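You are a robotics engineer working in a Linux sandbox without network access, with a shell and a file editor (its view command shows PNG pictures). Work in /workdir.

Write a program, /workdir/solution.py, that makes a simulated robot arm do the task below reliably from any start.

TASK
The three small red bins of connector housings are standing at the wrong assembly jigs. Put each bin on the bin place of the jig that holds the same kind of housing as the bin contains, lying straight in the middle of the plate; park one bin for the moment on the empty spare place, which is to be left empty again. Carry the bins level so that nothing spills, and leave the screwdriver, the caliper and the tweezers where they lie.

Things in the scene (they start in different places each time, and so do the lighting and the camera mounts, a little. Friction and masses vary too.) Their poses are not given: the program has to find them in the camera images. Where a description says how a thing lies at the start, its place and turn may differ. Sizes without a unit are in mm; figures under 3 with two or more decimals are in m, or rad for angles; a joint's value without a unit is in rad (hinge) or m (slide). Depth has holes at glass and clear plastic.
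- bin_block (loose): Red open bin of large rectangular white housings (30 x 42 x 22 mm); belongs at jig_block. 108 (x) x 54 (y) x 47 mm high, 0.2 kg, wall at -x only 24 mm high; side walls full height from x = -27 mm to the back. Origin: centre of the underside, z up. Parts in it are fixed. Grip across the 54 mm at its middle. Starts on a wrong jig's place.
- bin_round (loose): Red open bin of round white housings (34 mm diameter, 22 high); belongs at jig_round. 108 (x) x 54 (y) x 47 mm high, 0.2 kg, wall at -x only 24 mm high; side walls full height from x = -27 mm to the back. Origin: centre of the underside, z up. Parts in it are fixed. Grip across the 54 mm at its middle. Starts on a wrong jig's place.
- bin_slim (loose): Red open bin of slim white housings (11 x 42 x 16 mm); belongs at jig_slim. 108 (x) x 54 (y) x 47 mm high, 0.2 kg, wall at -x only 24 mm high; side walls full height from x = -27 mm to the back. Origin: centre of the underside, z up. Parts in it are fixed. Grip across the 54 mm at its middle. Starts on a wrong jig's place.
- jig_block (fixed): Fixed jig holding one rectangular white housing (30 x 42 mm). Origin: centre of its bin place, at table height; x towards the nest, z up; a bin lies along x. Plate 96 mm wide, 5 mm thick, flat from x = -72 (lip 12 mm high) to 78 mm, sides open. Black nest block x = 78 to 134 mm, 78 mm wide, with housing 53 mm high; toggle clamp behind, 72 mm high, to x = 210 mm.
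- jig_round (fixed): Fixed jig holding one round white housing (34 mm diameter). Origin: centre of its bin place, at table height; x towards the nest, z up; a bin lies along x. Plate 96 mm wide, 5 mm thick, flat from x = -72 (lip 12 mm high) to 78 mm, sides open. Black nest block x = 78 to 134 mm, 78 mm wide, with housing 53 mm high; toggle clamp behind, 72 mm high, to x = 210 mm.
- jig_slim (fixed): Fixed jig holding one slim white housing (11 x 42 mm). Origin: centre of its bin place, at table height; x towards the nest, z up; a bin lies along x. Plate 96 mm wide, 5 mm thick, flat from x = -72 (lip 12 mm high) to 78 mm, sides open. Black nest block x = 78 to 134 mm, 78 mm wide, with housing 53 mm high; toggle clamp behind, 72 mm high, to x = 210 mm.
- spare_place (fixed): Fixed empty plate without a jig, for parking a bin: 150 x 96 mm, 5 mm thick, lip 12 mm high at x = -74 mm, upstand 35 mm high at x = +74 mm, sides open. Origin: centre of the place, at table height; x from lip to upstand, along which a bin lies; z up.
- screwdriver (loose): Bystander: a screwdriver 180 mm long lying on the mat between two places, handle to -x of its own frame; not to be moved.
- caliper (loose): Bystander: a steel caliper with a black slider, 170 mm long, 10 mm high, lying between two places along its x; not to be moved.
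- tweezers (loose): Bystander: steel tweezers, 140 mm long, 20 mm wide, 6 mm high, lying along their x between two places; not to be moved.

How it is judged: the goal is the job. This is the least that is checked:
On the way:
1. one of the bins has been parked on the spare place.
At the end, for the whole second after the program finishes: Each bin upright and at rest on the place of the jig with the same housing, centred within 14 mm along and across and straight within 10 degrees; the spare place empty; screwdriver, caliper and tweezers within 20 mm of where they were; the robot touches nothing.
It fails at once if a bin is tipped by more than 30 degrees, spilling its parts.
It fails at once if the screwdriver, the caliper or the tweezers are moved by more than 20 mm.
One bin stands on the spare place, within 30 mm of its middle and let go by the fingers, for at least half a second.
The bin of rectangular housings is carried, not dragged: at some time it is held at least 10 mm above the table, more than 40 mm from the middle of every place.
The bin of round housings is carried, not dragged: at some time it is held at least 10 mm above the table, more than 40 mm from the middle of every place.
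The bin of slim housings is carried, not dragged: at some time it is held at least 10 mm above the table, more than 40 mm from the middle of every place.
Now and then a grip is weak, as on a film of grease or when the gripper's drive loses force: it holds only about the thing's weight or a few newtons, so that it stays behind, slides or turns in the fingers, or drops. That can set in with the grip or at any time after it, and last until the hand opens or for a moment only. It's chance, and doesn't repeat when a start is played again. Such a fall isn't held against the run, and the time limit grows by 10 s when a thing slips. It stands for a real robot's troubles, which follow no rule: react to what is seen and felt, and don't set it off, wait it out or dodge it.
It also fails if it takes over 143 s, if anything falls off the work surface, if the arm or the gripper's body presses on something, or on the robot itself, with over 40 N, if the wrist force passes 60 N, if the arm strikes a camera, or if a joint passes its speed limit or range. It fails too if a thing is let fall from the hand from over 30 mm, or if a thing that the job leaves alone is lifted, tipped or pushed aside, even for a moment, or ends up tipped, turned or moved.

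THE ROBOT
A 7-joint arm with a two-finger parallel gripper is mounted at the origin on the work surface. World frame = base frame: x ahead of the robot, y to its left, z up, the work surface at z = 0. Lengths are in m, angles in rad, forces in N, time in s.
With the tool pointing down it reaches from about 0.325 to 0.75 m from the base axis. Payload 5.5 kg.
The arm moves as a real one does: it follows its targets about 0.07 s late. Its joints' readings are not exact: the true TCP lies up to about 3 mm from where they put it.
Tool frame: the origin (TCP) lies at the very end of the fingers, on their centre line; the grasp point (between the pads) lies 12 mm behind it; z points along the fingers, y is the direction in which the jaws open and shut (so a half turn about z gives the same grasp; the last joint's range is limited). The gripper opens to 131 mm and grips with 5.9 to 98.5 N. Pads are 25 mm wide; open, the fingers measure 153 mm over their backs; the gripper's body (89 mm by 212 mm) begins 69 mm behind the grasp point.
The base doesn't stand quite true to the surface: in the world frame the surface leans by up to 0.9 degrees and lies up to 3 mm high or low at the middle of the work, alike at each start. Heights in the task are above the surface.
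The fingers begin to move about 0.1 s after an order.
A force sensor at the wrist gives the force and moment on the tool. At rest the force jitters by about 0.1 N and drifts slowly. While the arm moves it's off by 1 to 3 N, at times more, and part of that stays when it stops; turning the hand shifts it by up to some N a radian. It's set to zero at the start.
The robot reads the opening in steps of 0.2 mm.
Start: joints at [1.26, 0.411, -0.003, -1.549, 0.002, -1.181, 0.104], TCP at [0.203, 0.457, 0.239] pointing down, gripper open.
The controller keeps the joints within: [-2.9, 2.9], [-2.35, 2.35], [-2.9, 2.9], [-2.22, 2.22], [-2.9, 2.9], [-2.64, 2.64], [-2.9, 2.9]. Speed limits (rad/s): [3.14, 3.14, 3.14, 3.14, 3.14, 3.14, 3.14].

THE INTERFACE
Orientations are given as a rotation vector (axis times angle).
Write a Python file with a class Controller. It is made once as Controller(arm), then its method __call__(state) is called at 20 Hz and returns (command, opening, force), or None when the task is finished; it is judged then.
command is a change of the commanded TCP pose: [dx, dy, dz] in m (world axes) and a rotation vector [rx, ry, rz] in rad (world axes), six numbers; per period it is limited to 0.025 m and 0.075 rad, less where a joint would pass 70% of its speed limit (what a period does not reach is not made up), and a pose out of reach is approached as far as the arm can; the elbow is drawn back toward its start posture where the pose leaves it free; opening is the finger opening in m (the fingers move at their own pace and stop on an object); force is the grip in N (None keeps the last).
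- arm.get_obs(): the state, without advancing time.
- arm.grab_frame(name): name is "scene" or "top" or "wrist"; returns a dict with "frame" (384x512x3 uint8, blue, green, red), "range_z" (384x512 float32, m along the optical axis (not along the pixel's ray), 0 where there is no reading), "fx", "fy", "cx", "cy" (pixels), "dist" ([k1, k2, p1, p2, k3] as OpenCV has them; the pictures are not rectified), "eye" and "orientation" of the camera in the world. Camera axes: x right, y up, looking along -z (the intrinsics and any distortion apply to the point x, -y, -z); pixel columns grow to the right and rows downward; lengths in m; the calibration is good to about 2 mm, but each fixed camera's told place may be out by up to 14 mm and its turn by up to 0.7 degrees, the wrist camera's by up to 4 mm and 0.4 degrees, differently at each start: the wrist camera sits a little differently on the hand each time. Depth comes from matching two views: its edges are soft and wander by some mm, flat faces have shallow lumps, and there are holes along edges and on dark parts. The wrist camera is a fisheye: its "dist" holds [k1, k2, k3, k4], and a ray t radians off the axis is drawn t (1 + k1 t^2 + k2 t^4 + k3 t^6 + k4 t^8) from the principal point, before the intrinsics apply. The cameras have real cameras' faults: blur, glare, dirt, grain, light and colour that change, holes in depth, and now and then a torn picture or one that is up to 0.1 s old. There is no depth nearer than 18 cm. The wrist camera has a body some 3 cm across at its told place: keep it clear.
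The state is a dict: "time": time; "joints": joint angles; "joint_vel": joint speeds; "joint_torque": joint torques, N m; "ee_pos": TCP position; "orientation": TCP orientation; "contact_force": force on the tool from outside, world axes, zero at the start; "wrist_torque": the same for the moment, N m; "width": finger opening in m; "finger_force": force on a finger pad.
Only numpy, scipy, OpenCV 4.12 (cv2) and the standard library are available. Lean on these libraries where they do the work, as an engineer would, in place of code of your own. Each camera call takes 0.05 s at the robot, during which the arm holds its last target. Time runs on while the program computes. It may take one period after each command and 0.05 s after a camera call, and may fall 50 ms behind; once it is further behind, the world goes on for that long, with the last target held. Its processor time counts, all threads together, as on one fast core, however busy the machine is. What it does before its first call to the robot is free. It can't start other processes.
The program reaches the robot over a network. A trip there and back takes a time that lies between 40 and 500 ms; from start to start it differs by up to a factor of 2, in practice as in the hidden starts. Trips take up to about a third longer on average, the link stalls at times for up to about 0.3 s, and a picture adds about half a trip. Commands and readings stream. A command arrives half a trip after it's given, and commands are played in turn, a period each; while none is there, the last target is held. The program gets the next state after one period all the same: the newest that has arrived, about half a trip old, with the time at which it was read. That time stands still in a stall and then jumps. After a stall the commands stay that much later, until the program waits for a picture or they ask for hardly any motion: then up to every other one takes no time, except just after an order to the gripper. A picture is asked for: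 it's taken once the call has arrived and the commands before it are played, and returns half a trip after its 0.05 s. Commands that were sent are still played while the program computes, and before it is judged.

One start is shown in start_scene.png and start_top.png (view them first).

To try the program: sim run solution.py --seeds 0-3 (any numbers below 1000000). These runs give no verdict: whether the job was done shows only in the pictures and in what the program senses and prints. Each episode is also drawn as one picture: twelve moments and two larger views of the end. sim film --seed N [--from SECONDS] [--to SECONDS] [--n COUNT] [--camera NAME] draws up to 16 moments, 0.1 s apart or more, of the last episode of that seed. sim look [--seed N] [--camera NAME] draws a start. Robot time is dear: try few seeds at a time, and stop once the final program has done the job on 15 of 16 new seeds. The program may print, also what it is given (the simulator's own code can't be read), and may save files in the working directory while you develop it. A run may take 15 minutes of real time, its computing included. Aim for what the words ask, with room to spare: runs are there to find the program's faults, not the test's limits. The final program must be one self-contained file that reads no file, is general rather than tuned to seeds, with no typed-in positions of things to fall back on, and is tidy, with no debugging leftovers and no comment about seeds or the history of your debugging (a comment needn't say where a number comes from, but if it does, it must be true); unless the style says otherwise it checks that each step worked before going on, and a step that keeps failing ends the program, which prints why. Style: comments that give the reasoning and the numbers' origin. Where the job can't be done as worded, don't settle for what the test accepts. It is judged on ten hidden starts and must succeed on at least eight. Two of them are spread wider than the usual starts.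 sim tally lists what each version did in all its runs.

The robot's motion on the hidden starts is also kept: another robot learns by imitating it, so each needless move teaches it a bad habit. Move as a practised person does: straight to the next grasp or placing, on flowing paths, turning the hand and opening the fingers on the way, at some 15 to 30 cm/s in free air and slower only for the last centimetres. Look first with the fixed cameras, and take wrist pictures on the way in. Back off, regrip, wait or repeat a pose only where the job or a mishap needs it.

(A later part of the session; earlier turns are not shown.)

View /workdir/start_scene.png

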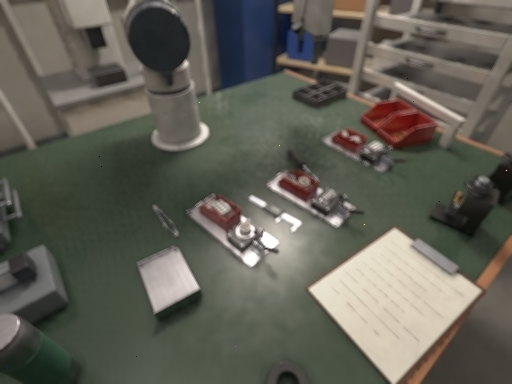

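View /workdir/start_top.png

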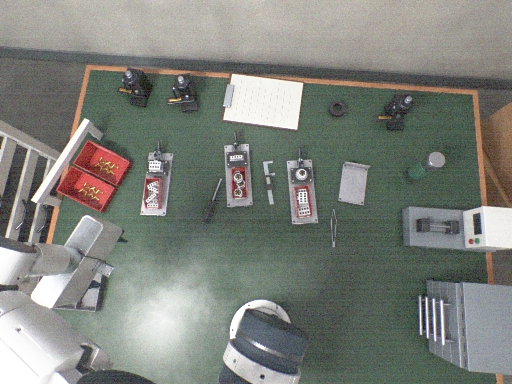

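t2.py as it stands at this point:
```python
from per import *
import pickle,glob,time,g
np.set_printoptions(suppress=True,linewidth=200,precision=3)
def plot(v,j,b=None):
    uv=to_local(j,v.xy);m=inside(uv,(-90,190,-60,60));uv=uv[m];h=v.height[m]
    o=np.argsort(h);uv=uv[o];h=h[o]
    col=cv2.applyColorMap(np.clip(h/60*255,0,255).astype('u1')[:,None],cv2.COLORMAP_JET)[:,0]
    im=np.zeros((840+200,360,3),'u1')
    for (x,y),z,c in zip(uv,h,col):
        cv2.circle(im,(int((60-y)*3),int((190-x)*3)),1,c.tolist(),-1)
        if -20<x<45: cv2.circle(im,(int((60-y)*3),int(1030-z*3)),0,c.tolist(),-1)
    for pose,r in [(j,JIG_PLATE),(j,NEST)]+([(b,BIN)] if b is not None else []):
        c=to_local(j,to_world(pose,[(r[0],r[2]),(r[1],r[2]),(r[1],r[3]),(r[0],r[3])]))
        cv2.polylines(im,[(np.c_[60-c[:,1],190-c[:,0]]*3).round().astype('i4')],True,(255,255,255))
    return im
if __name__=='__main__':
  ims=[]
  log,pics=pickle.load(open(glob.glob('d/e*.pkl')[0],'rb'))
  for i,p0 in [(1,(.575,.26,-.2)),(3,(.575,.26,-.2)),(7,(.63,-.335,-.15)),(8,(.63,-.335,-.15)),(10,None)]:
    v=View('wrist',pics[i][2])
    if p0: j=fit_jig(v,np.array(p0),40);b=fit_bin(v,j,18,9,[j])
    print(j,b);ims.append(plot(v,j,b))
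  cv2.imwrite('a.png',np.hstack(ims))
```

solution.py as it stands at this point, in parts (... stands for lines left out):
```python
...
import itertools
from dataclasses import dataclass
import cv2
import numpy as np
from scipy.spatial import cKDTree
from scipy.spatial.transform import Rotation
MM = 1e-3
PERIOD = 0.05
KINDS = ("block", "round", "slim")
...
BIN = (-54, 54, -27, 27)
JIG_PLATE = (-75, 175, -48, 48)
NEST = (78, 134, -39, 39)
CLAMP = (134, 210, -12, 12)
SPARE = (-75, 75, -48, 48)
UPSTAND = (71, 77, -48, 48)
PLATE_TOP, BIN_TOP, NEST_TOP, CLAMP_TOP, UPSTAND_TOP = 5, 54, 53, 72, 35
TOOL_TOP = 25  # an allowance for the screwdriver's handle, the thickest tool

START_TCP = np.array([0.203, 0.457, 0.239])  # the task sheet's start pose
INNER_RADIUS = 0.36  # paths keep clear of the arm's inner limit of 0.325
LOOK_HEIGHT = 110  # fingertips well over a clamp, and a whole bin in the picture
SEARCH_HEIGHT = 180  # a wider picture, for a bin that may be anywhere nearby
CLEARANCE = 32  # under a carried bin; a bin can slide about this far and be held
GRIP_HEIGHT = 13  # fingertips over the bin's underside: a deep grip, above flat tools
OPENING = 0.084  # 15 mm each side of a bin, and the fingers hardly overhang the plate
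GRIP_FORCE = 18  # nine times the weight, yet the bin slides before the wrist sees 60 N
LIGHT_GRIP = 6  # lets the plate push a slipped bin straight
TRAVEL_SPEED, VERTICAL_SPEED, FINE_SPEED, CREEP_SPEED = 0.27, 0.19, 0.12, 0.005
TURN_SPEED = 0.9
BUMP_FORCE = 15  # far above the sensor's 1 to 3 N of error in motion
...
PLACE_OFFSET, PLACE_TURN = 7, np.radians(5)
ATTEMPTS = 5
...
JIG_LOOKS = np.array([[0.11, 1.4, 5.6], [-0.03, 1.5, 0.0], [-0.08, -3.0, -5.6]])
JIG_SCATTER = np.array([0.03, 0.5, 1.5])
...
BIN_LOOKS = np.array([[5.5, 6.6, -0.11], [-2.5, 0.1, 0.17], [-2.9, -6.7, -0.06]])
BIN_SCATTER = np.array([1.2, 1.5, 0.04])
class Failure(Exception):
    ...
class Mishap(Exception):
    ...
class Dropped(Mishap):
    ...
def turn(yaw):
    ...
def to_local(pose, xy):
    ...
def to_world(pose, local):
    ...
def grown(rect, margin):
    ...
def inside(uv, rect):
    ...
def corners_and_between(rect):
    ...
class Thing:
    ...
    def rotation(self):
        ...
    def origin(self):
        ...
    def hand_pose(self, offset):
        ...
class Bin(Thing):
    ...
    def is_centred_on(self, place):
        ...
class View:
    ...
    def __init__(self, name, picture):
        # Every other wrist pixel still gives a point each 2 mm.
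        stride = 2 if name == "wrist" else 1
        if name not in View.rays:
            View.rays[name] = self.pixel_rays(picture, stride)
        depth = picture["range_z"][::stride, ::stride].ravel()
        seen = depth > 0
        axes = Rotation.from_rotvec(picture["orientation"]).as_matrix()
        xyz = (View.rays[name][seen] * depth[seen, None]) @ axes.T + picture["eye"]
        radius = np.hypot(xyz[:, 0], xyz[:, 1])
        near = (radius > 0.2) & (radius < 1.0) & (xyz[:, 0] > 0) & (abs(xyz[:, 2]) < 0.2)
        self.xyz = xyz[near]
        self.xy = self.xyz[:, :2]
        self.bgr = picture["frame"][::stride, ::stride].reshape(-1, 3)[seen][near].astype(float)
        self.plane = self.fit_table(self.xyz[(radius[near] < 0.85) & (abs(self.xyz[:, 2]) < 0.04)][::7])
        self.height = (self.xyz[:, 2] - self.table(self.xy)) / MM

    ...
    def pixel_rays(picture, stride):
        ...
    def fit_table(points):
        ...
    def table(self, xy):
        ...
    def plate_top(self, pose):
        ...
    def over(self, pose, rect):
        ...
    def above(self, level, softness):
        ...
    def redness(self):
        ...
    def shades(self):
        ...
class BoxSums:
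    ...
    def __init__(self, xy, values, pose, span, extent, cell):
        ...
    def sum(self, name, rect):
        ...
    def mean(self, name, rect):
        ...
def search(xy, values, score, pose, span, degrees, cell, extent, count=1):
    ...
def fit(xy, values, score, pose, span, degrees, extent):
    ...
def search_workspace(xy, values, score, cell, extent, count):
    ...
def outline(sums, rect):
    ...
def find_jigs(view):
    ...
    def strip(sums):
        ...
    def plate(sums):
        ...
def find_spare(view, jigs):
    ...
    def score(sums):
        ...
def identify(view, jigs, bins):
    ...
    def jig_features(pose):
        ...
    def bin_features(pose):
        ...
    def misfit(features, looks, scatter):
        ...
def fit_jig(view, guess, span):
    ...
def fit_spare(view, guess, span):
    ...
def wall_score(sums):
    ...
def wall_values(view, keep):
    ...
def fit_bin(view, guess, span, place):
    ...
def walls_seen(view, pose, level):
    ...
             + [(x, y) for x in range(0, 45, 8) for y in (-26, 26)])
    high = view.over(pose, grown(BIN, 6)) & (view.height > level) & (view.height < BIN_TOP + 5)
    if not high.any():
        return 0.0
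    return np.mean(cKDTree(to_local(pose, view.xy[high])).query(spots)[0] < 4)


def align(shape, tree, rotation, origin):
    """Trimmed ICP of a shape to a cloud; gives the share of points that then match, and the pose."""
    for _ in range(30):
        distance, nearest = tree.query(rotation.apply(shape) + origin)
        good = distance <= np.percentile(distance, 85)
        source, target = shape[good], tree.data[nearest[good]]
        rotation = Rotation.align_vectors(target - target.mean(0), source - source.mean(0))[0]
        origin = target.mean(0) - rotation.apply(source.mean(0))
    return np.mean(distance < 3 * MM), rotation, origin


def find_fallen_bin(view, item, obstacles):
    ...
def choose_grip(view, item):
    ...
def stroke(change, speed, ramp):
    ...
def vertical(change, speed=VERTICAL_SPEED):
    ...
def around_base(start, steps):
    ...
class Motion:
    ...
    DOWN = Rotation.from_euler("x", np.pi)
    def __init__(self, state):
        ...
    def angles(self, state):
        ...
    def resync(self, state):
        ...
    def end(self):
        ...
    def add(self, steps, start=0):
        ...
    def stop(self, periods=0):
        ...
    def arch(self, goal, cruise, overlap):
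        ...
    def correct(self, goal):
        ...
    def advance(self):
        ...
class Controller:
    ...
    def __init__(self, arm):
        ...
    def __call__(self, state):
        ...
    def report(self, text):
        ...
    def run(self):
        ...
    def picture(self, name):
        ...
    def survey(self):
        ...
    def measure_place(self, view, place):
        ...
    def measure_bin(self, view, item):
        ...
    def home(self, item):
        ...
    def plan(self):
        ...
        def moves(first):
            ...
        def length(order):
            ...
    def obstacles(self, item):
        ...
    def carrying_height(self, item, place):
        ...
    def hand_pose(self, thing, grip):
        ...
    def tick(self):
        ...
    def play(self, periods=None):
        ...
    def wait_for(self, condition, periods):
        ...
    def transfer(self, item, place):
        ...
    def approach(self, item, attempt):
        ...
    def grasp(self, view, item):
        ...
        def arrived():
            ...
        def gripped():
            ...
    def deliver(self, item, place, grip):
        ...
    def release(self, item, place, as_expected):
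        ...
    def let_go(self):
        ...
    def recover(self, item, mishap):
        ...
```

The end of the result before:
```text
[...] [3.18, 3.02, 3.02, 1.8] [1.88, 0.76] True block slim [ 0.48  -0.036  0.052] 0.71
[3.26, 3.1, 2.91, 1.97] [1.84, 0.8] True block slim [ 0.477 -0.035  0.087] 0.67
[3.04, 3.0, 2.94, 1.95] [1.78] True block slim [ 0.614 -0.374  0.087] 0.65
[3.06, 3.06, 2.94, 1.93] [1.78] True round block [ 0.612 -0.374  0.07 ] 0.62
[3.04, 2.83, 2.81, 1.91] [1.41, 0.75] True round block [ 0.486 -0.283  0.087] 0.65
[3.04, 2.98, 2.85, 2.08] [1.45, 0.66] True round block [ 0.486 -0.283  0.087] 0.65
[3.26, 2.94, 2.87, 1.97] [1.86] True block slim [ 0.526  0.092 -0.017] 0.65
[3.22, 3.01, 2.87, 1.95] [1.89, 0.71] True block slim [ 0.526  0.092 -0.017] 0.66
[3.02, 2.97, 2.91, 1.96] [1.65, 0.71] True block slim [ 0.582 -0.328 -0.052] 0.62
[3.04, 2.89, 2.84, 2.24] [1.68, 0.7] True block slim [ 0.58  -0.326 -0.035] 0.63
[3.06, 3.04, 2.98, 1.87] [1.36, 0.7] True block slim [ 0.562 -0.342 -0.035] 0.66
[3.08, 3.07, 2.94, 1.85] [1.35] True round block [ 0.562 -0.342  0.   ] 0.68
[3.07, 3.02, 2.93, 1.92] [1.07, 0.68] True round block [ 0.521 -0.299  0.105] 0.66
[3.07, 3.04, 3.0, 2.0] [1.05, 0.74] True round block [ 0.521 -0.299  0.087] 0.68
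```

```bash
cd /workdir; cat solution.py devtail.py > dev.py; sim run dev.py --seeds 0-1
```

```text
seed 0: ran (31.5 s, 0.33 s of it while the program computed)
  peaks (forces smoothed over 0.04 s; joint_speed as a share of its limit): {'wrist_N': 19.54, 'joint_speed': 0.25}
  printed:
      0.0 s  block bin at round jig, round bin at slim jig, slim bin at block jig
      7.1 s  block bin on the spare place, off by -2 mm along, -4 mm across, 0 degrees
     15.4 s  round bin on the round place, off by -1 mm along, 1 mm across, -2 degrees
     22.0 s  the slim bin may not lie right; looking again
     23.1 s  slim bin on the slim place, off by 2 mm along, 3 mm across, 0 degrees
     29.2 s  block bin on the block place, off by -2 mm along, -2 mm across, 0 degrees
     29.2 s  done: every bin is at its own jig and the spare place is empty
    file 10612 offs [-4.3 -3.5  7.  -4.9] cpu [0.39, 0.05, 0.05, 0.04, 0.05, 0.03]
seed 1: ran (34.49 s, 0.35 s of it while the program computed)
  peaks (forces smoothed over 0.04 s; joint_speed as a share of its limit): {'wrist_N': 33.74, 'joint_speed': 0.31}
  printed:
      0.0 s  round bin at slim jig, slim bin at block jig, block bin at round jig
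      9.5 s  the slim bin may not lie right; looking again
     10.7 s  slim bin on the spare place, off by 2 mm along, 0 mm across, 0 degrees
     17.5 s  the block bin may not lie right; looking again
     18.6 s  block bin on the block place, off by -2 mm along, -2 mm across, 0 degrees
     24.4 s  round bin on the round place, off by -5 mm along, -6 mm across, 1 degrees
     31.4 s  the slim bin may not lie right; looking again
     32.5 s  slim bin on the slim place, off by 2 mm along, -0 mm across, -1 degrees
     32.5 s  done: every bin is at its own jig and the spare place is empty
    file 10611 offs [ 4.9 -0.7] cpu [0.4, 0.06, 0.02, 0.04, 0.05, 0.04, 0.02, 0.05]
seed 0 drawn, picture: /workdir/pics/film_21_0.png
seed 1 drawn, picture: /workdir/pics/film_21_1.png
2 run
```

```bash
cd /workdir; cat > t5.py <<'E'
import solution as S,pickle,sys,numpy as np,cv2
from t2 import plot
np.set_printoptions(suppress=True,linewidth=200,precision=3)
rows=[]
for n in sys.argv[1:]:
    log,pics,P=pickle.load(open('d/r%s.pkl'%n,'rb'));ims=[]
    for t,name,f,p in pics:
        if name=='wrist' and p[2]<.04:
            v=S.View(name,f);k,j,z=min(P,key=lambda a:np.linalg.norm(a[1][:2]-p[:2]))
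            b=S.fit_bin(v,j,15,j);print(t,k,S.to_local(j,b[:2]),np.degrees(b[2]-j[2]),S.walls_seen(v,b,12),S.to_local(j,p[:2]))
            ims.append(plot(v,j,b)[280:900])
    rows.append(np.hstack(ims[:4]))
cv2.imwrite('a.png',np.vstack(rows))
E
python3 t5.py 10612 10611
```

View /workdir/a.png

View /workdir/pics/film_21_1.png

```text
6.9417 spare [-1. -4.] 0.0 0.7222222222222222 [ 1. -0.]
15.1333 round [-1.078  1.041] -2.25 0.9444444444444444 [-0.     4.301]
21.8 slim [-19.  11.] 0.0 0.6111111111111112 [-0.     3.919]
28.8167 block [-2. -2.] 0.0 0.7222222222222222 [0.    3.538]
9.3167 spare [-16.035  -1.39 ] 13.500000000000002 0.6666666666666666 [ 1. -0.]
17.2167 block [-5.  4.] 0.0 0.3888888888888889 [-0.   -4.85]
24.2417 round [-4.961 -6.026] 0.7500000000000001 0.7777777777777778 [ 0.   -4.85]
31.0583 slim [-18.946   8.104] -1.5000000000000002 0.5555555555555556 [-1.    -2.061]
```

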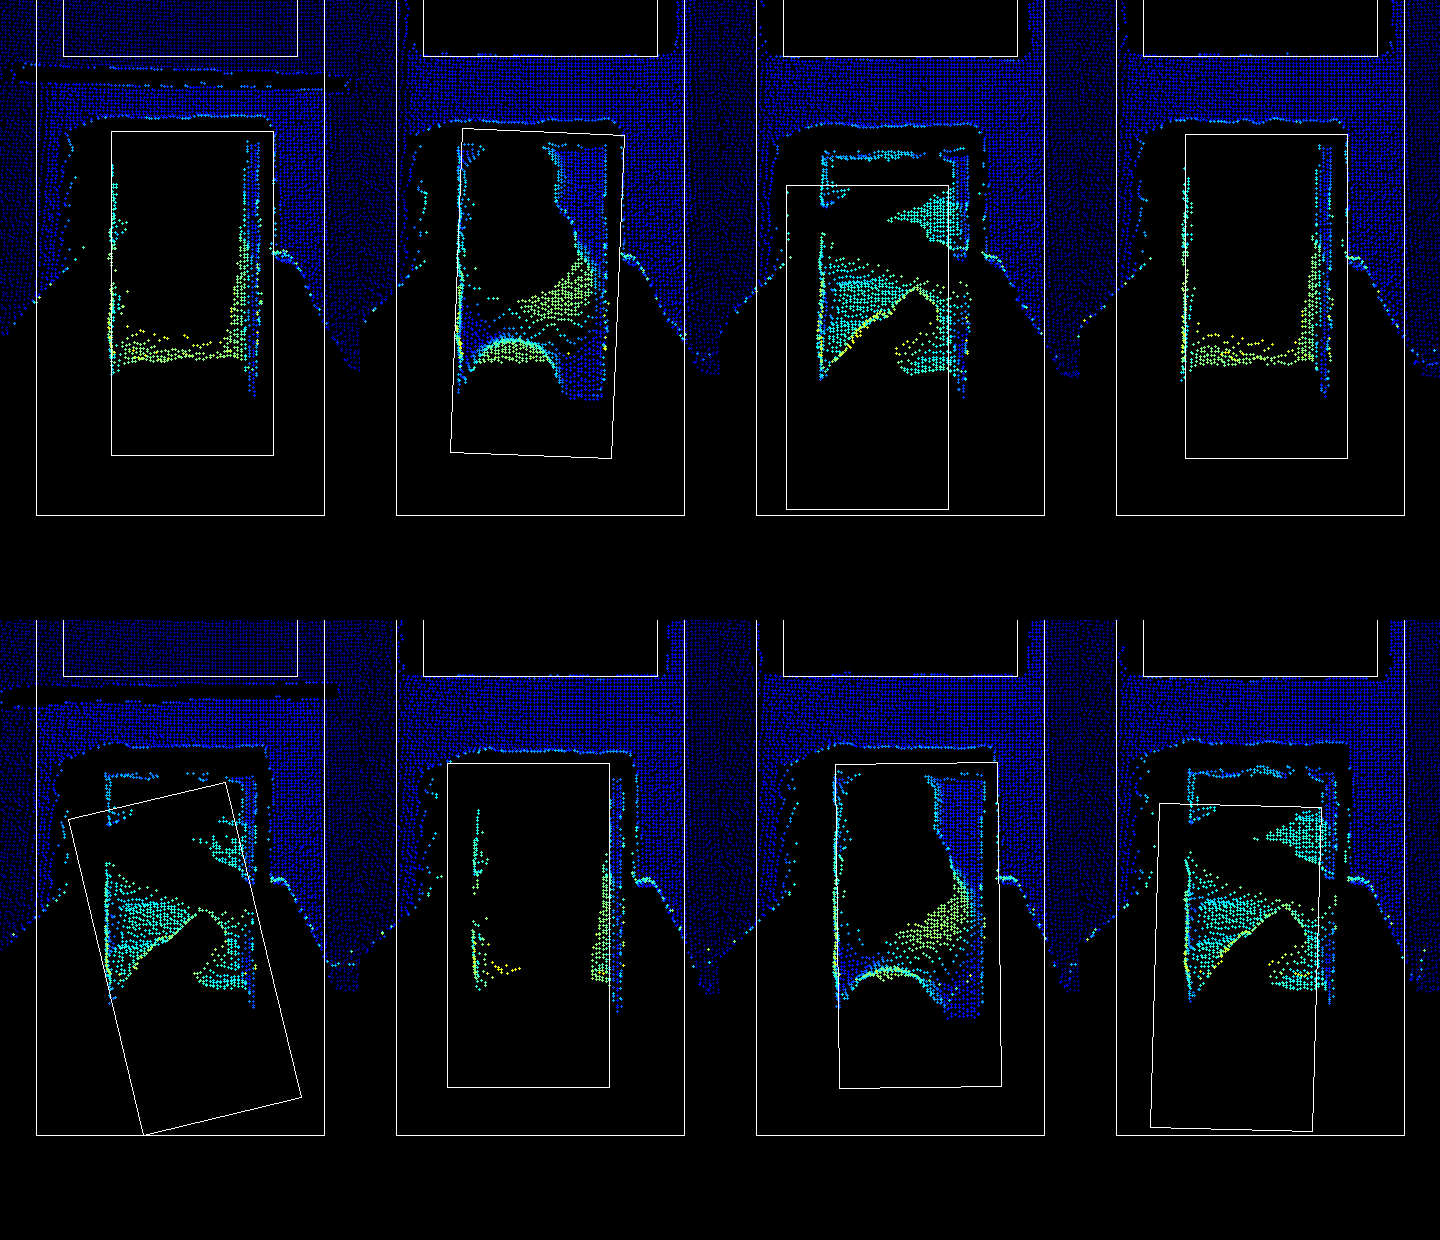

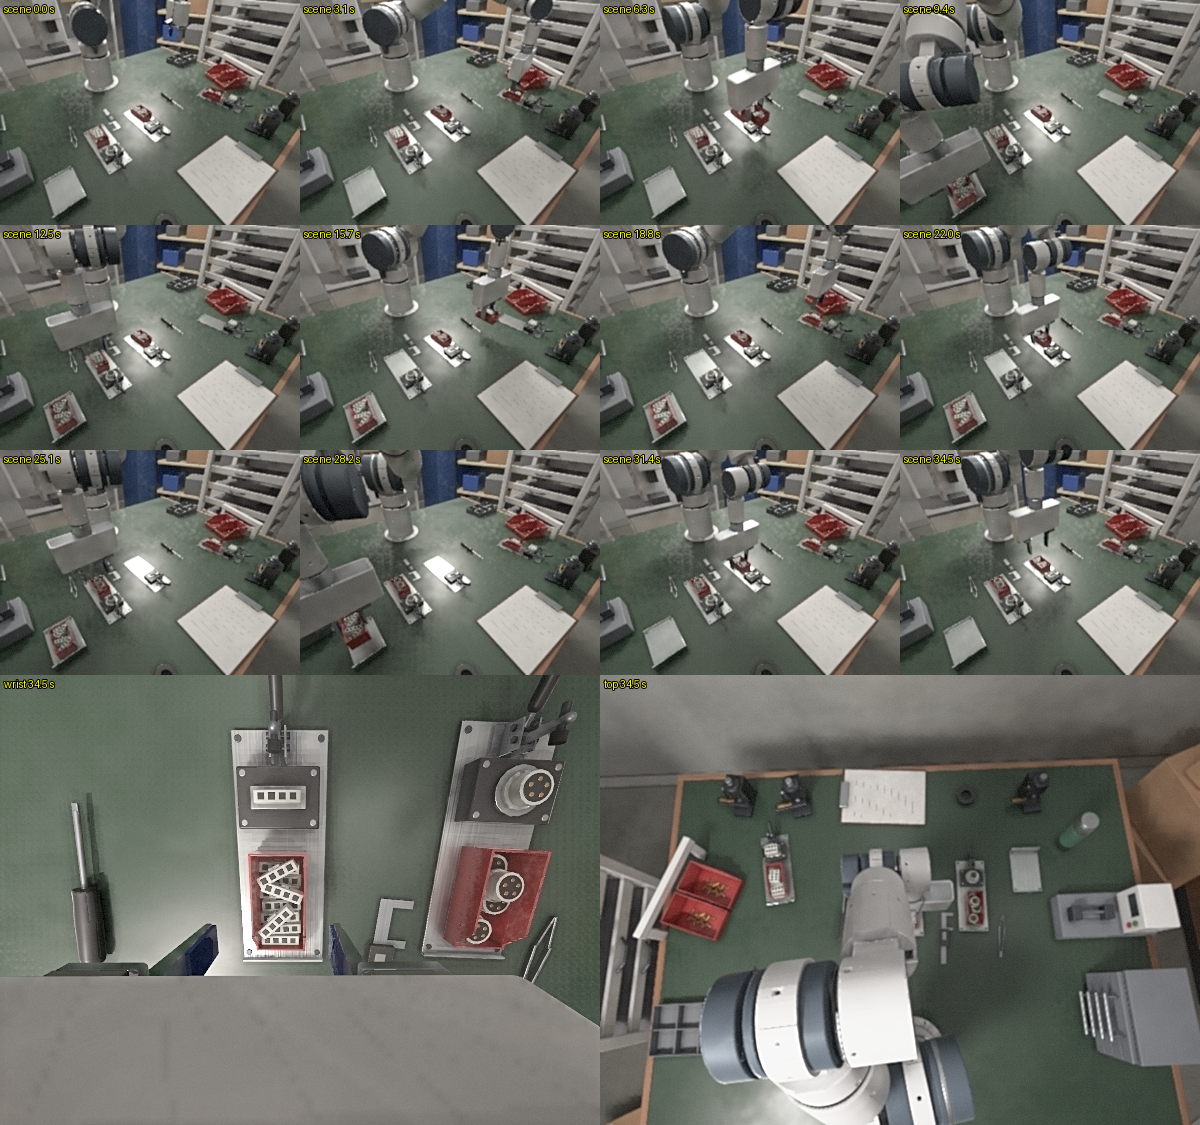

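```bash
cd /workdir; python3 - <<'E'
s=open('solution.py').read()
s=s.replace('''        self.xyz = xyz[near]
''','''        self.eye, self.xyz = picture["eye"], xyz[near]
''')
s=s.replace('''def align(shape''','''def locate_under_hand(view, place):
    """The (x, y) on a place of the bin between the fingers, or None if no bin shows there.

    The bin is too near the camera to have depth, but it cuts a sharp hole in
    the plate: with its foot at the back, and with its rim at the sides.
    """
    ground = view.height < PLATE_TOP + 1.2  # the bin's floor is 3 mm higher
    x, y = to_local(place, view.xy[ground]).T
    behind = x[(abs(y) < 15) & (x > 44) & (x < UPSTAND[0])]
    sight = view.xyz[ground] - view.eye
    rim = view.plate_top(place) + RIM * MM
    x, y = to_local(place, view.eye[:2] + sight[:, :2] * (rim - view.eye[2]) / sight[:, 2:]).T
    beside = y[(x > 28) & (x < 46) & (abs(y) > 18) & (abs(y) < 50)]
    edges = behind, beside[beside > 0], -beside[beside < 0]
    if min(map(len, edges)) < 30:
        return None
    back, left, right = (np.percentile(edge, 5) for edge in edges)
    blur = (left + right) / 2 - BIN[3]  # widens the hole alike on all sides
    return np.array([back - BIN[1] - blur, (left - right) / 2]) if 0 < blur < 6 else None


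def align(shape''')
s=s.replace('''TOOL_TOP = 25''','''RIM = 47  # over the bin's underside
TOOL_TOP = 25''')
open('solution.py','w').write(s)
E
cat > t5.py <<'E'
import solution as S,pickle,sys,numpy as np,cv2
np.set_printoptions(suppress=True,linewidth=200,precision=2)
for n in sys.argv[1:]:
    log,pics,P=pickle.load(open('d/r%s.pkl'%n,'rb'));ims=[]
    for t,name,f,p in pics:
        if name=='wrist' and p[2]<.04:
            v=S.View(name,f);k,j,z=min(P,key=lambda a:np.linalg.norm(a[1][:2]-p[:2]))
            b=S.locate_under_hand(v,j);print(t,k,b,S.to_local(j,p[:2]),None if b is None else b-S.to_local(j,p[:2]))
E
python3 t5.py 10612 10611
cat > pl.py <<'E'
import pickle,sys,numpy as np,cv2
rows=[]
for n in sys.argv[1:]:
    log,pics,P=pickle.load(open('d/r%s.pkl'%n,'rb'))
    t=np.array([l[0]['time'] for l in log]);p=np.array([l[0]['ee_pos'] for l in log]);F=np.array([l[0]['contact_force'] for l in log]);w=np.array([l[0]['width'] for l in log]);ff=np.array([l[0]['finger_force'] for l in log])
    k=np.r_[True,np.diff(t)>0];t,p,F,w,ff=t[k],p[k],F[k],w[k],ff[k]
    v=np.r_[0,np.linalg.norm(np.diff(p,axis=0),axis=1)/np.diff(t)]
    im=np.full((420,1900,3),255,'u1');sx=1400/max(t[-1],30)
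    for y,c in [(v*1000,(0,0,255)),(p[:,2]*1500,(255,0,0)),(F[:,2]*8,(0,150,0)),(w*1000,(0,0,0)),(ff*3,(200,0,200))]:
        cv2.polylines(im,[np.c_[t*sx,370-y].astype('i4')],False,c)
    for q in pics: cv2.circle(im,(int(q[0]*sx),410),3,(0,0,0),-1)
    for s in range(0,int(t[-1]),2): cv2.putText(im,str(s),(int(s*sx),400),0,.4,(0,0,0))
    cv2.polylines(im,[np.c_[1650-p[:,1]*500,400-p[:,2]*1500].astype('i4')],False,(0,0,0))
    rows.append(im)
cv2.imwrite('a.png',np.vstack(rows))
E
python3 pl.py 10612 10611
```

View /workdir/a.png

```text
6.9417 spare [ 2.04 -1.56] [ 1. -0.] [ 1.04 -1.56]
15.1333 round [1.29 2.34] [-0.   4.3] [ 1.29 -1.96]
21.8 slim [0.22 2.07] [-0.    3.92] [ 0.22 -1.85]
28.8167 block [1.88 0.97] [0.   3.54] [ 1.88 -2.57]
9.3167 spare [-0.25 -0.26] [ 1. -0.] [-1.25 -0.26]
17.2167 block [-2.69 -2.67] [-0.   -4.85] [-2.69  2.18]
24.2417 round [-1.13 -3.  ] [ 0.   -4.85] [-1.13  1.85]
31.0583 slim [ 0.27 -0.48] [-1.   -2.06] [1.27 1.59]
```

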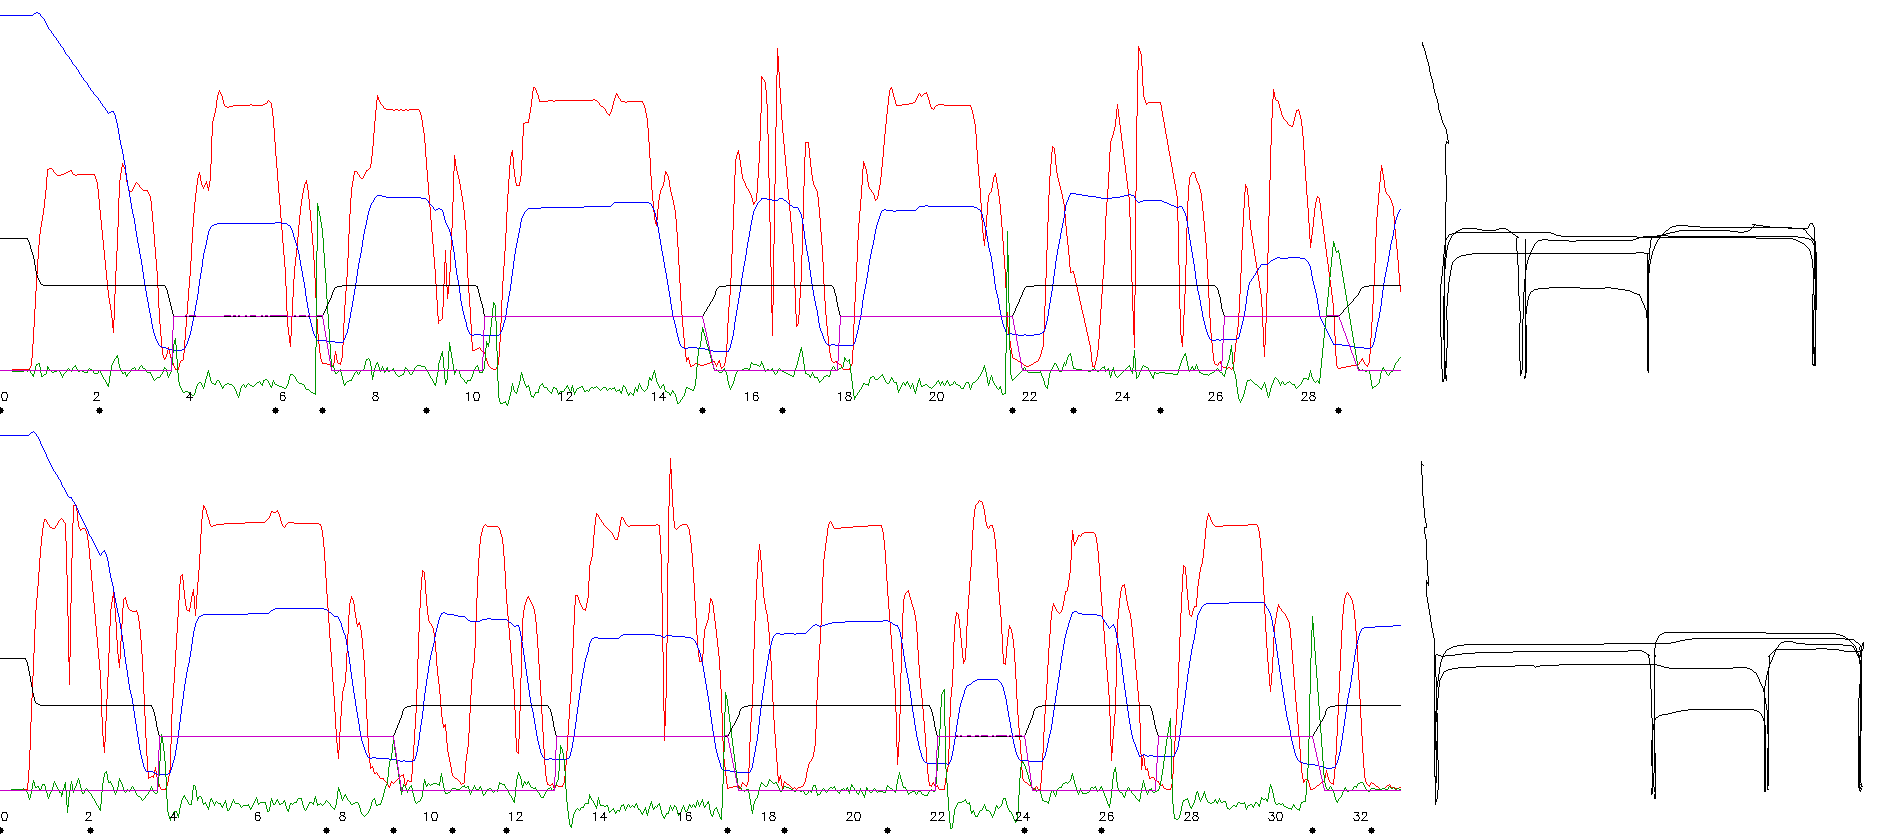

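```bash
cd /workdir; cat > t6.py <<'E'
import pickle,sys,numpy as np
np.set_printoptions(suppress=True,linewidth=200,precision=1)
log,pics,P=pickle.load(open('d/r%s.pkl'%sys.argv[1],'rb'))
print([(k,round(z*1e3,1)) for k,p,z in P])
for a in sys.argv[2:]:
  a,b=map(float,a.split('-'));print()
  for st,p,o,h,c in log:
    if a<=st['time']<=b: print('%.2f cmd %.1f ee %.1f'%(st['time'],p[2]*1e3,st['ee_pos'][2]*1e3),(st['ee_pos']-p[:3])[:2]*1e3,st['contact_force'],o,round(st['width']*1e3,1),round(st['finger_force'],1))
E
python3 t6.py 10611 21.4-22.3 23.4-24.3 26.7-27.6 30.3-31.2; python3 t6.py 10612 3.1-3.9 6.3-7.1; python3 -c "
import pickle,numpy as np
log,pics,P=pickle.load(open('d/r10611.pkl','rb'))
for st,*_ in log[::25]: print(np.hypot(*st['ee_pos'][:2]).round(3),st['ee_pos'][2].round(3),st['joints'].round(2))"
```

```text
[('slim', np.float64(4.7)), ('block', np.float64(-0.1)), ('round', np.float64(7.3)), ('spare', np.float64(10.0))]

21.44 cmd 49.7 ee 82.7 [6.6 1. ] [-0.6 -0.8  0.3] 0.084 84.0 0.0
21.49 cmd 40.8 ee 73.2 [3.9 0.2] [-1.4 -0.6 -0.5] 0.084 84.0 0.0
21.54 cmd 33.0 ee 63.7 [2.8 0.2] [-1.2  0.4 -0.3] 0.084 84.0 0.0
21.59 cmd 26.6 ee 54.5 [ 2.7 -0. ] [-0.8 -0.1 -0.2] 0.084 84.0 0.0
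21.64 cmd 22.0 ee 45.5 [ 2.7 -0.4] [ 0.   0.  -0.1] 0.084 84.0 0.0
21.69 cmd 19.2 ee 37.2 [ 2.3 -0.8] [-0.2  0.4 -0.5] 0.084 84.0 0.0
21.74 cmd 17.8 ee 30.7 [ 1.6 -1.5] [-1.  -0.5 -0.2] 0.084 84.0 0.0
21.79 cmd 17.5 ee 25.5 [ 1.8 -1.8] [ 0.1 -0.1 -0.2] 0.084 84.0 0.0
21.84 cmd 17.5 ee 21.2 [ 1.4 -1.3] [-0.4  0.2 -0.6] 0.0 84.0 0.0
21.89 cmd 17.5 ee 18.6 [ 0.9 -0.8] [-1.  -0.2 -0.6] 0.0 84.0 0.0
21.94 cmd 17.5 ee 17.7 [ 0.8 -0.6] [-0.8 -0.1 -0.6] 0.0 84.0 0.0
21.99 cmd 17.5 ee 17.7 [ 1.1 -0.5] [-0.7 -0.2 -0.1] 0.0 84.0 0.0
22.04 cmd 17.5 ee 17.8 [ 1.2 -0.4] [-0.3 -0.1  0.1] 0.0 80.2 0.0
22.09 cmd 17.5 ee 17.6 [ 0.9 -0.2] [-0.6  0.1 -0.2] 0.0 71.1 0.0
22.14 cmd 17.5 ee 17.7 [ 0.9 -0.1] [-0.5  0.  -0.1] 0.0 60.4 0.0
22.19 cmd 17.8 ee 17.7 [1.1 0.1] [ 0.3 -0.2  3.2] 0.0 53.9 18.0
22.24 cmd 19.2 ee 17.7 [1.  0.1] [-0.6  0.6  6.1] 0.0 53.9 18.0
22.29 cmd 22.0 ee 17.6 [1.  0.1] [-0.8  0.1 11.9] 0.0 53.9 18.0

23.44 cmd 72.0 ee 73.7 [-3.  40.6] [-0.6  0.1 -2.8] 0.0 53.9 18.0
23.49 cmd 70.7 ee 73.7 [-2.9 36.1] [-0.3 -1.2 -3.5] 0.0 53.9 18.0
23.54 cmd 68.0 ee 73.6 [-2.8 30. ] [-0.5 -0.2 -2.8] 0.0 53.9 18.0
23.59 cmd 63.7 ee 73.4 [-2.8 22.8] [-0.9 -1.1 -1.9] 0.0 53.9 18.0
23.64 cmd 57.7 ee 72.8 [-2.5 15.3] [-1.2 -1.2 -2.3] 0.0 53.9 18.0
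23.69 cmd 50.3 ee 71.1 [-2.1  8.4] [ 0.2 -1.5 -2. ] 0.0 53.9 18.0
23.74 cmd 42.3 ee 67.9 [-2.7  3.3] [-1.1 -1.8 -1.1] 0.0 53.9 18.0
23.79 cmd 34.9 ee 62.4 [-2.6  0.2] [-1.1 -1.7 -1. ] 0.0 53.9 18.0
23.84 cmd 28.9 ee 55.2 [-1.2 -1. ] [-1.2 -1.  -2.1] 0.0 53.9 18.0
23.89 cmd 24.6 ee 47.3 [ 1.1 -1.3] [-0.1 -0.1 -2.7] 0.0 53.9 18.0
23.94 cmd 21.6 ee 39.5 [ 2.6 -1.2] [ 1.3 -0.1 -2.8] 0.0 53.9 18.0
23.99 cmd 20.1 ee 32.1 [ 2.1 -0.6] [ 0.2  1.1 -3.4] 0.0 53.9 18.0
24.04 cmd 19.5 ee 26.1 [ 1. -0.] [-0.4  0.4 -4. ] 0.0 53.9 18.0
24.09 cmd 19.3 ee 22.1 [0.4 0.3] [-1.   0.2 -3.8] 0.0 53.9 18.0
24.14 cmd 19.3 ee 19.9 [0.4 0.3] [-1.5  1.7  2.6] 0.084 53.9 18.0
24.19 cmd 19.3 ee 19.5 [ 0.7 -0.1] [-1.4  1.1  3.6] 0.084 53.9 18.0
24.24 cmd 19.3 ee 19.5 [ 1.1 -0.4] [-1.2  1.   3.2] 0.084 53.9 18.0

26.71 cmd 27.6 ee 50.6 [2.4 1.2] [-1.1 -0.2  0.3] 0.084 84.0 0.0
26.76 cmd 24.7 ee 41.9 [2.7 1.9] [-0.3 -0.  -0.1] 0.084 84.0 0.0
26.80 cmd 23.4 ee 35.3 [2.7 2.4] [-0.7 -0.2 -0.4] 0.084 84.0 0.0
26.80 cmd 23.0 ee 35.3 [2.7 2.4] [-0.7 -0.2 -0.4] 0.084 84.0 0.0
26.80 cmd 23.0 ee 35.3 [2.7 2.4] [-0.7 -0.2 -0.4] 0.084 84.0 0.0
26.96 cmd 23.0 ee 22.3 [1.7 3.1] [-0.6  0.4 -1.5] 0.0 84.0 0.0
27.01 cmd 23.0 ee 23.0 [1.8 2.4] [-0.6  0.7 -0.1] 0.0 84.0 0.0
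27.06 cmd 23.0 ee 23.9 [2.1 0.9] [-0.2  0.1  1.2] 0.0 84.0 0.0
27.11 cmd 23.0 ee 23.3 [1.8 0.2] [-0.2 -0.7  0.2] 0.0 84.0 0.0
27.16 cmd 23.0 ee 22.6 [0.9 0.2] [-0.6  0.1 -0.5] 0.0 84.0 0.0
27.21 cmd 23.0 ee 22.8 [ 0.5 -0.2] [-0.3 -0.2  0. ] 0.0 84.0 0.0
27.26 cmd 23.0 ee 22.8 [ 0.1 -0.7] [-0.4 -0.3  0.2] 0.0 81.4 0.0
27.31 cmd 23.0 ee 22.5 [-0.4 -1. ] [-0.5 -0.1 -0.3] 0.0 72.9 0.0
27.36 cmd 23.0 ee 22.4 [-0.8 -1.3] [-0.6  0.  -0.2] 0.0 62.2 0.0
27.41 cmd 23.4 ee 22.4 [-1.1 -1.6] [ 0.1 -0.6 -0.1] 0.0 53.9 17.9
27.46 cmd 24.7 ee 22.4 [-1.2 -1.7] [0.2 0.6 0.7] 0.0 53.9 17.9
27.51 cmd 27.5 ee 22.4 [-1.5 -1.9] [0.3 0.8 2.2] 0.0 53.9 17.9
27.56 cmd 32.0 ee 22.4 [-1.5 -2. ] [-0.4  0.5  4. ] 0.0 53.9 17.9

30.31 cmd 26.1 ee 76.6 [6.5 1.2] [-0.5  0.  -1.8] 0.0 53.9 17.9
30.36 cmd 21.8 ee 67.7 [6.7 1.4] [ 0.3  0.3 -1.7] 0.0 53.9 17.9
30.41 cmd 18.8 ee 58.9 [6.8 1.4] [ 0.3  0.3 -2.1] 0.0 53.9 17.9
30.46 cmd 17.3 ee 50.2 [6.9 1.6] [ 0.  -0.3 -2.2] 0.0 53.9 17.9
30.51 cmd 16.7 ee 41.9 [6.8 1.7] [-0.2 -0.1 -2.3] 0.0 53.9 17.9
30.56 cmd 16.5 ee 34.6 [6.5 1.7] [-0.2  0.  -2.5] 0.0 53.9 17.9
30.61 cmd 16.2 ee 28.6 [6.1 1.8] [-0.1  0.1 -1.8] 0.0 53.9 17.9
30.66 cmd 16.0 ee 24.0 [5.6 1.8] [-0.1  0.6 -2.2] 0.0 53.9 17.9
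30.71 cmd 15.7 ee 20.6 [4.3 1. ] [-0.8  0.3 -2.4] 0.0 53.9 17.9
30.76 cmd 15.5 ee 18.8 [ 3.2 -0. ] [-0.9 -0.3 -2.5] 0.0 53.9 17.9
30.81 cmd 15.2 ee 18.1 [ 2.7 -0.5] [-0.7 -0.4 -1.6] 0.0 53.9 17.9
30.86 cmd 15.0 ee 17.7 [ 2.6 -0.5] [-0.1 -0.1 -1.4] 0.0 53.9 17.9
30.91 cmd 14.7 ee 17.3 [ 2.2 -0.4] [-0.1 -0.1 -1.4] 0.0 53.9 17.9
30.96 cmd 14.7 ee 16.9 [ 2.  -0.3] [0.6 0.  3.5] 0.084 53.9 17.9
31.01 cmd 14.7 ee 16.9 [ 2.  -0.3] [-0.3  1.5 14.9] 0.084 53.9 17.9
31.06 cmd 14.7 ee 16.8 [ 2.  -0.3] [-1.   2.3 21.7] 0.084 53.9 17.9
[('round', np.float64(2.7)), ('slim', np.float64(11.5)), ('block', np.float64(4.1)), ('spare', np.float64(7.3))]

3.14 cmd 24.6 ee 54.2 [1.1 2.5] [ 0.7 -0.9  0. ] 0.084 84.0 0.0
3.18 cmd 20.1 ee 46.7 [1.1 2.5] [ 0.6 -0.9 -0.3] 0.084 84.0 0.0
3.24 cmd 17.3 ee 36.6 [0.9 2.3] [ 1.  -0.8 -0.3] 0.084 84.0 0.0
3.29 cmd 16.0 ee 28.8 [0.6 2. ] [ 0.8 -0.6 -1. ] 0.084 84.0 0.0
3.33 cmd 15.7 ee 23.5 [0.2 1.6] [ 0.8 -0.8 -1.3] 0.084 84.0 0.0
3.39 cmd 15.7 ee 18.1 [-0.2  0.8] [ 0.3 -0.8 -1. ] 0.0 84.0 0.0
3.43 cmd 15.7 ee 16.0 [-0.2  0.4] [ 0.4 -0.7 -1. ] 0.0 84.0 0.0
3.49 cmd 15.7 ee 15.1 [0.2 0.3] [ 0.3 -0.4 -0.5] 0.0 84.0 0.0
3.54 cmd 15.7 ee 15.2 [0.7 0.4] [ 0.8 -0.3  0.3] 0.0 84.0 0.0
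3.59 cmd 15.7 ee 14.6 [0.6 0. ] [ 0.7 -0.2  0. ] 0.0 81.4 0.0
3.63 cmd 15.7 ee 14.0 [ 0.1 -0.4] [ 0.3 -0.9 -0.9] 0.0 74.5 0.0
3.69 cmd 15.7 ee 13.5 [-0.2 -0.7] [ 0.5 -0.7 -0.2] 0.0 62.2 0.0
3.74 cmd 16.0 ee 13.2 [-0.2 -0.7] [-0.4 -1.   2.9] 0.0 53.9 18.0
3.78 cmd 17.3 ee 13.2 [-0.2 -0.7] [ 0.2 -0.3  3.9] 0.0 53.9 18.0
3.84 cmd 20.1 ee 13.2 [-0.2 -0.7] [ 1.1 -0.1 -1.1] 0.0 53.9 18.0
3.88 cmd 24.6 ee 13.3 [-0.5 -1. ] [ 0.7 -0.7 -2.1] 0.0 53.9 18.0

6.35 cmd 60.7 ee 87.6 [-2.   1.5] [ 0.4 -0.7 -0.8] 0.0 53.9 18.0
6.40 cmd 51.7 ee 81.5 [-0.4  1. ] [ 0.1 -1.2 -1.5] 0.0 53.9 18.0
6.44 cmd 43.0 ee 75.6 [1.6 1. ] [ 0.2 -0.8 -1.7] 0.0 53.9 18.0
6.49 cmd 35.3 ee 67.5 [4.  1.3] [ 1.5 -0.5 -1.7] 0.0 53.9 18.0
6.55 cmd 29.0 ee 56.7 [4.1 1.3] [ 0.2 -1.2 -1.9] 0.0 53.9 18.0
6.60 cmd 24.5 ee 47.3 [3.3 1.1] [ 0.4 -1.2 -2.5] 0.0 53.9 18.0
6.64 cmd 21.5 ee 39.9 [2.7 1. ] [ 0.7 -0.9 -2.4] 0.0 53.9 18.0
6.69 cmd 19.9 ee 32.2 [2.3 1. ] [ 1.7 -0.6 -2.7] 0.0 53.9 18.0
6.75 cmd 19.3 ee 25.3 [1.8 1. ] [ 0.8 -0.7 -2.9] 0.0 53.9 18.0
6.79 cmd 19.0 ee 21.9 [1.3 0.8] [ 0.4 -0.8 -3.1] 0.0 53.9 18.0
6.84 cmd 19.0 ee 19.9 [1.  0.6] [-3.5  4.7 20.8] 0.084 53.9 18.0
6.89 cmd 19.0 ee 19.9 [1.6 0.4] [-3.6  2.7 19. ] 0.084 53.9 18.0
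6.94 cmd 19.0 ee 19.9 [1.9 0.2] [-3.2  2.5 17.4] 0.084 53.9 18.0
0.497 0.236 [ 1.26  0.41 -0.   -1.56  0.   -1.18  0.1 ]
0.618 0.195 [ 0.91  0.71 -0.02 -1.17  0.01 -1.26  0.35]
0.71 0.059 [ 0.68  1.02  0.11 -0.93 -0.1  -1.19  0.54]
0.708 0.068 [ 0.66  1.    0.16 -0.96 -0.14 -1.2   0.56]
0.588 0.117 [ 0.33  0.71  0.03 -1.42 -0.02 -1.01  0.22]
0.6 0.121 [-0.24  0.72  0.03 -1.38 -0.02 -1.03 -0.24]
0.711 0.086 [-0.64  0.98  0.19 -0.94 -0.16 -1.23 -0.45]
0.709 0.019 [-0.65  1.05  0.19 -1.   -0.19 -1.11 -0.43]
0.7 0.115 [-0.69  0.9   0.26 -1.   -0.21 -1.26 -0.68]
0.5 0.088 [-0.37  0.6  -0.03 -1.74  0.02 -0.79 -0.32]
0.492 0.053 [-0.37  0.66 -0.04 -1.76  0.03 -0.72 -0.33]
0.488 0.104 [ 0.2   0.56 -0.03 -1.76  0.02 -0.82  0.17]
0.644 0.102 [ 0.56  0.81  0.14 -1.24 -0.12 -1.1   0.62]
0.708 0.011 [ 0.63  1.04  0.22 -1.03 -0.22 -1.09  0.71]
0.707 0.104 [ 0.62  0.94  0.25 -0.96 -0.21 -1.26  0.7 ]
0.54 0.112 [ 0.45  0.62  0.04 -1.61 -0.03 -0.91  0.4 ]
0.435 0.046 [ 0.17  0.6  -0.07 -1.95  0.07 -0.59  0.  ]
0.433 0.07 [ 0.14  0.56 -0.09 -1.93  0.09 -0.66 -0.04]
0.497 0.02 [-0.34  0.73 -0.05 -1.76  0.05 -0.65 -0.39]
0.565 0.118 [-0.46  0.67  0.01 -1.49 -0.   -0.98 -0.41]
0.71 0.035 [-0.65  1.03  0.2  -0.98 -0.18 -1.15 -0.45]
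0.709 0.084 [-0.66  0.97  0.22 -0.96 -0.19 -1.23 -0.44]
0.505 0.125 [-0.21  0.54  0.02 -1.71 -0.01 -0.89 -0.19]
0.437 0.024 [ 0.13  0.63 -0.04 -1.97  0.05 -0.53  0.04]
0.431 0.101 [ 0.16  0.49 -0.09 -1.91  0.06 -0.74  0.03]
```

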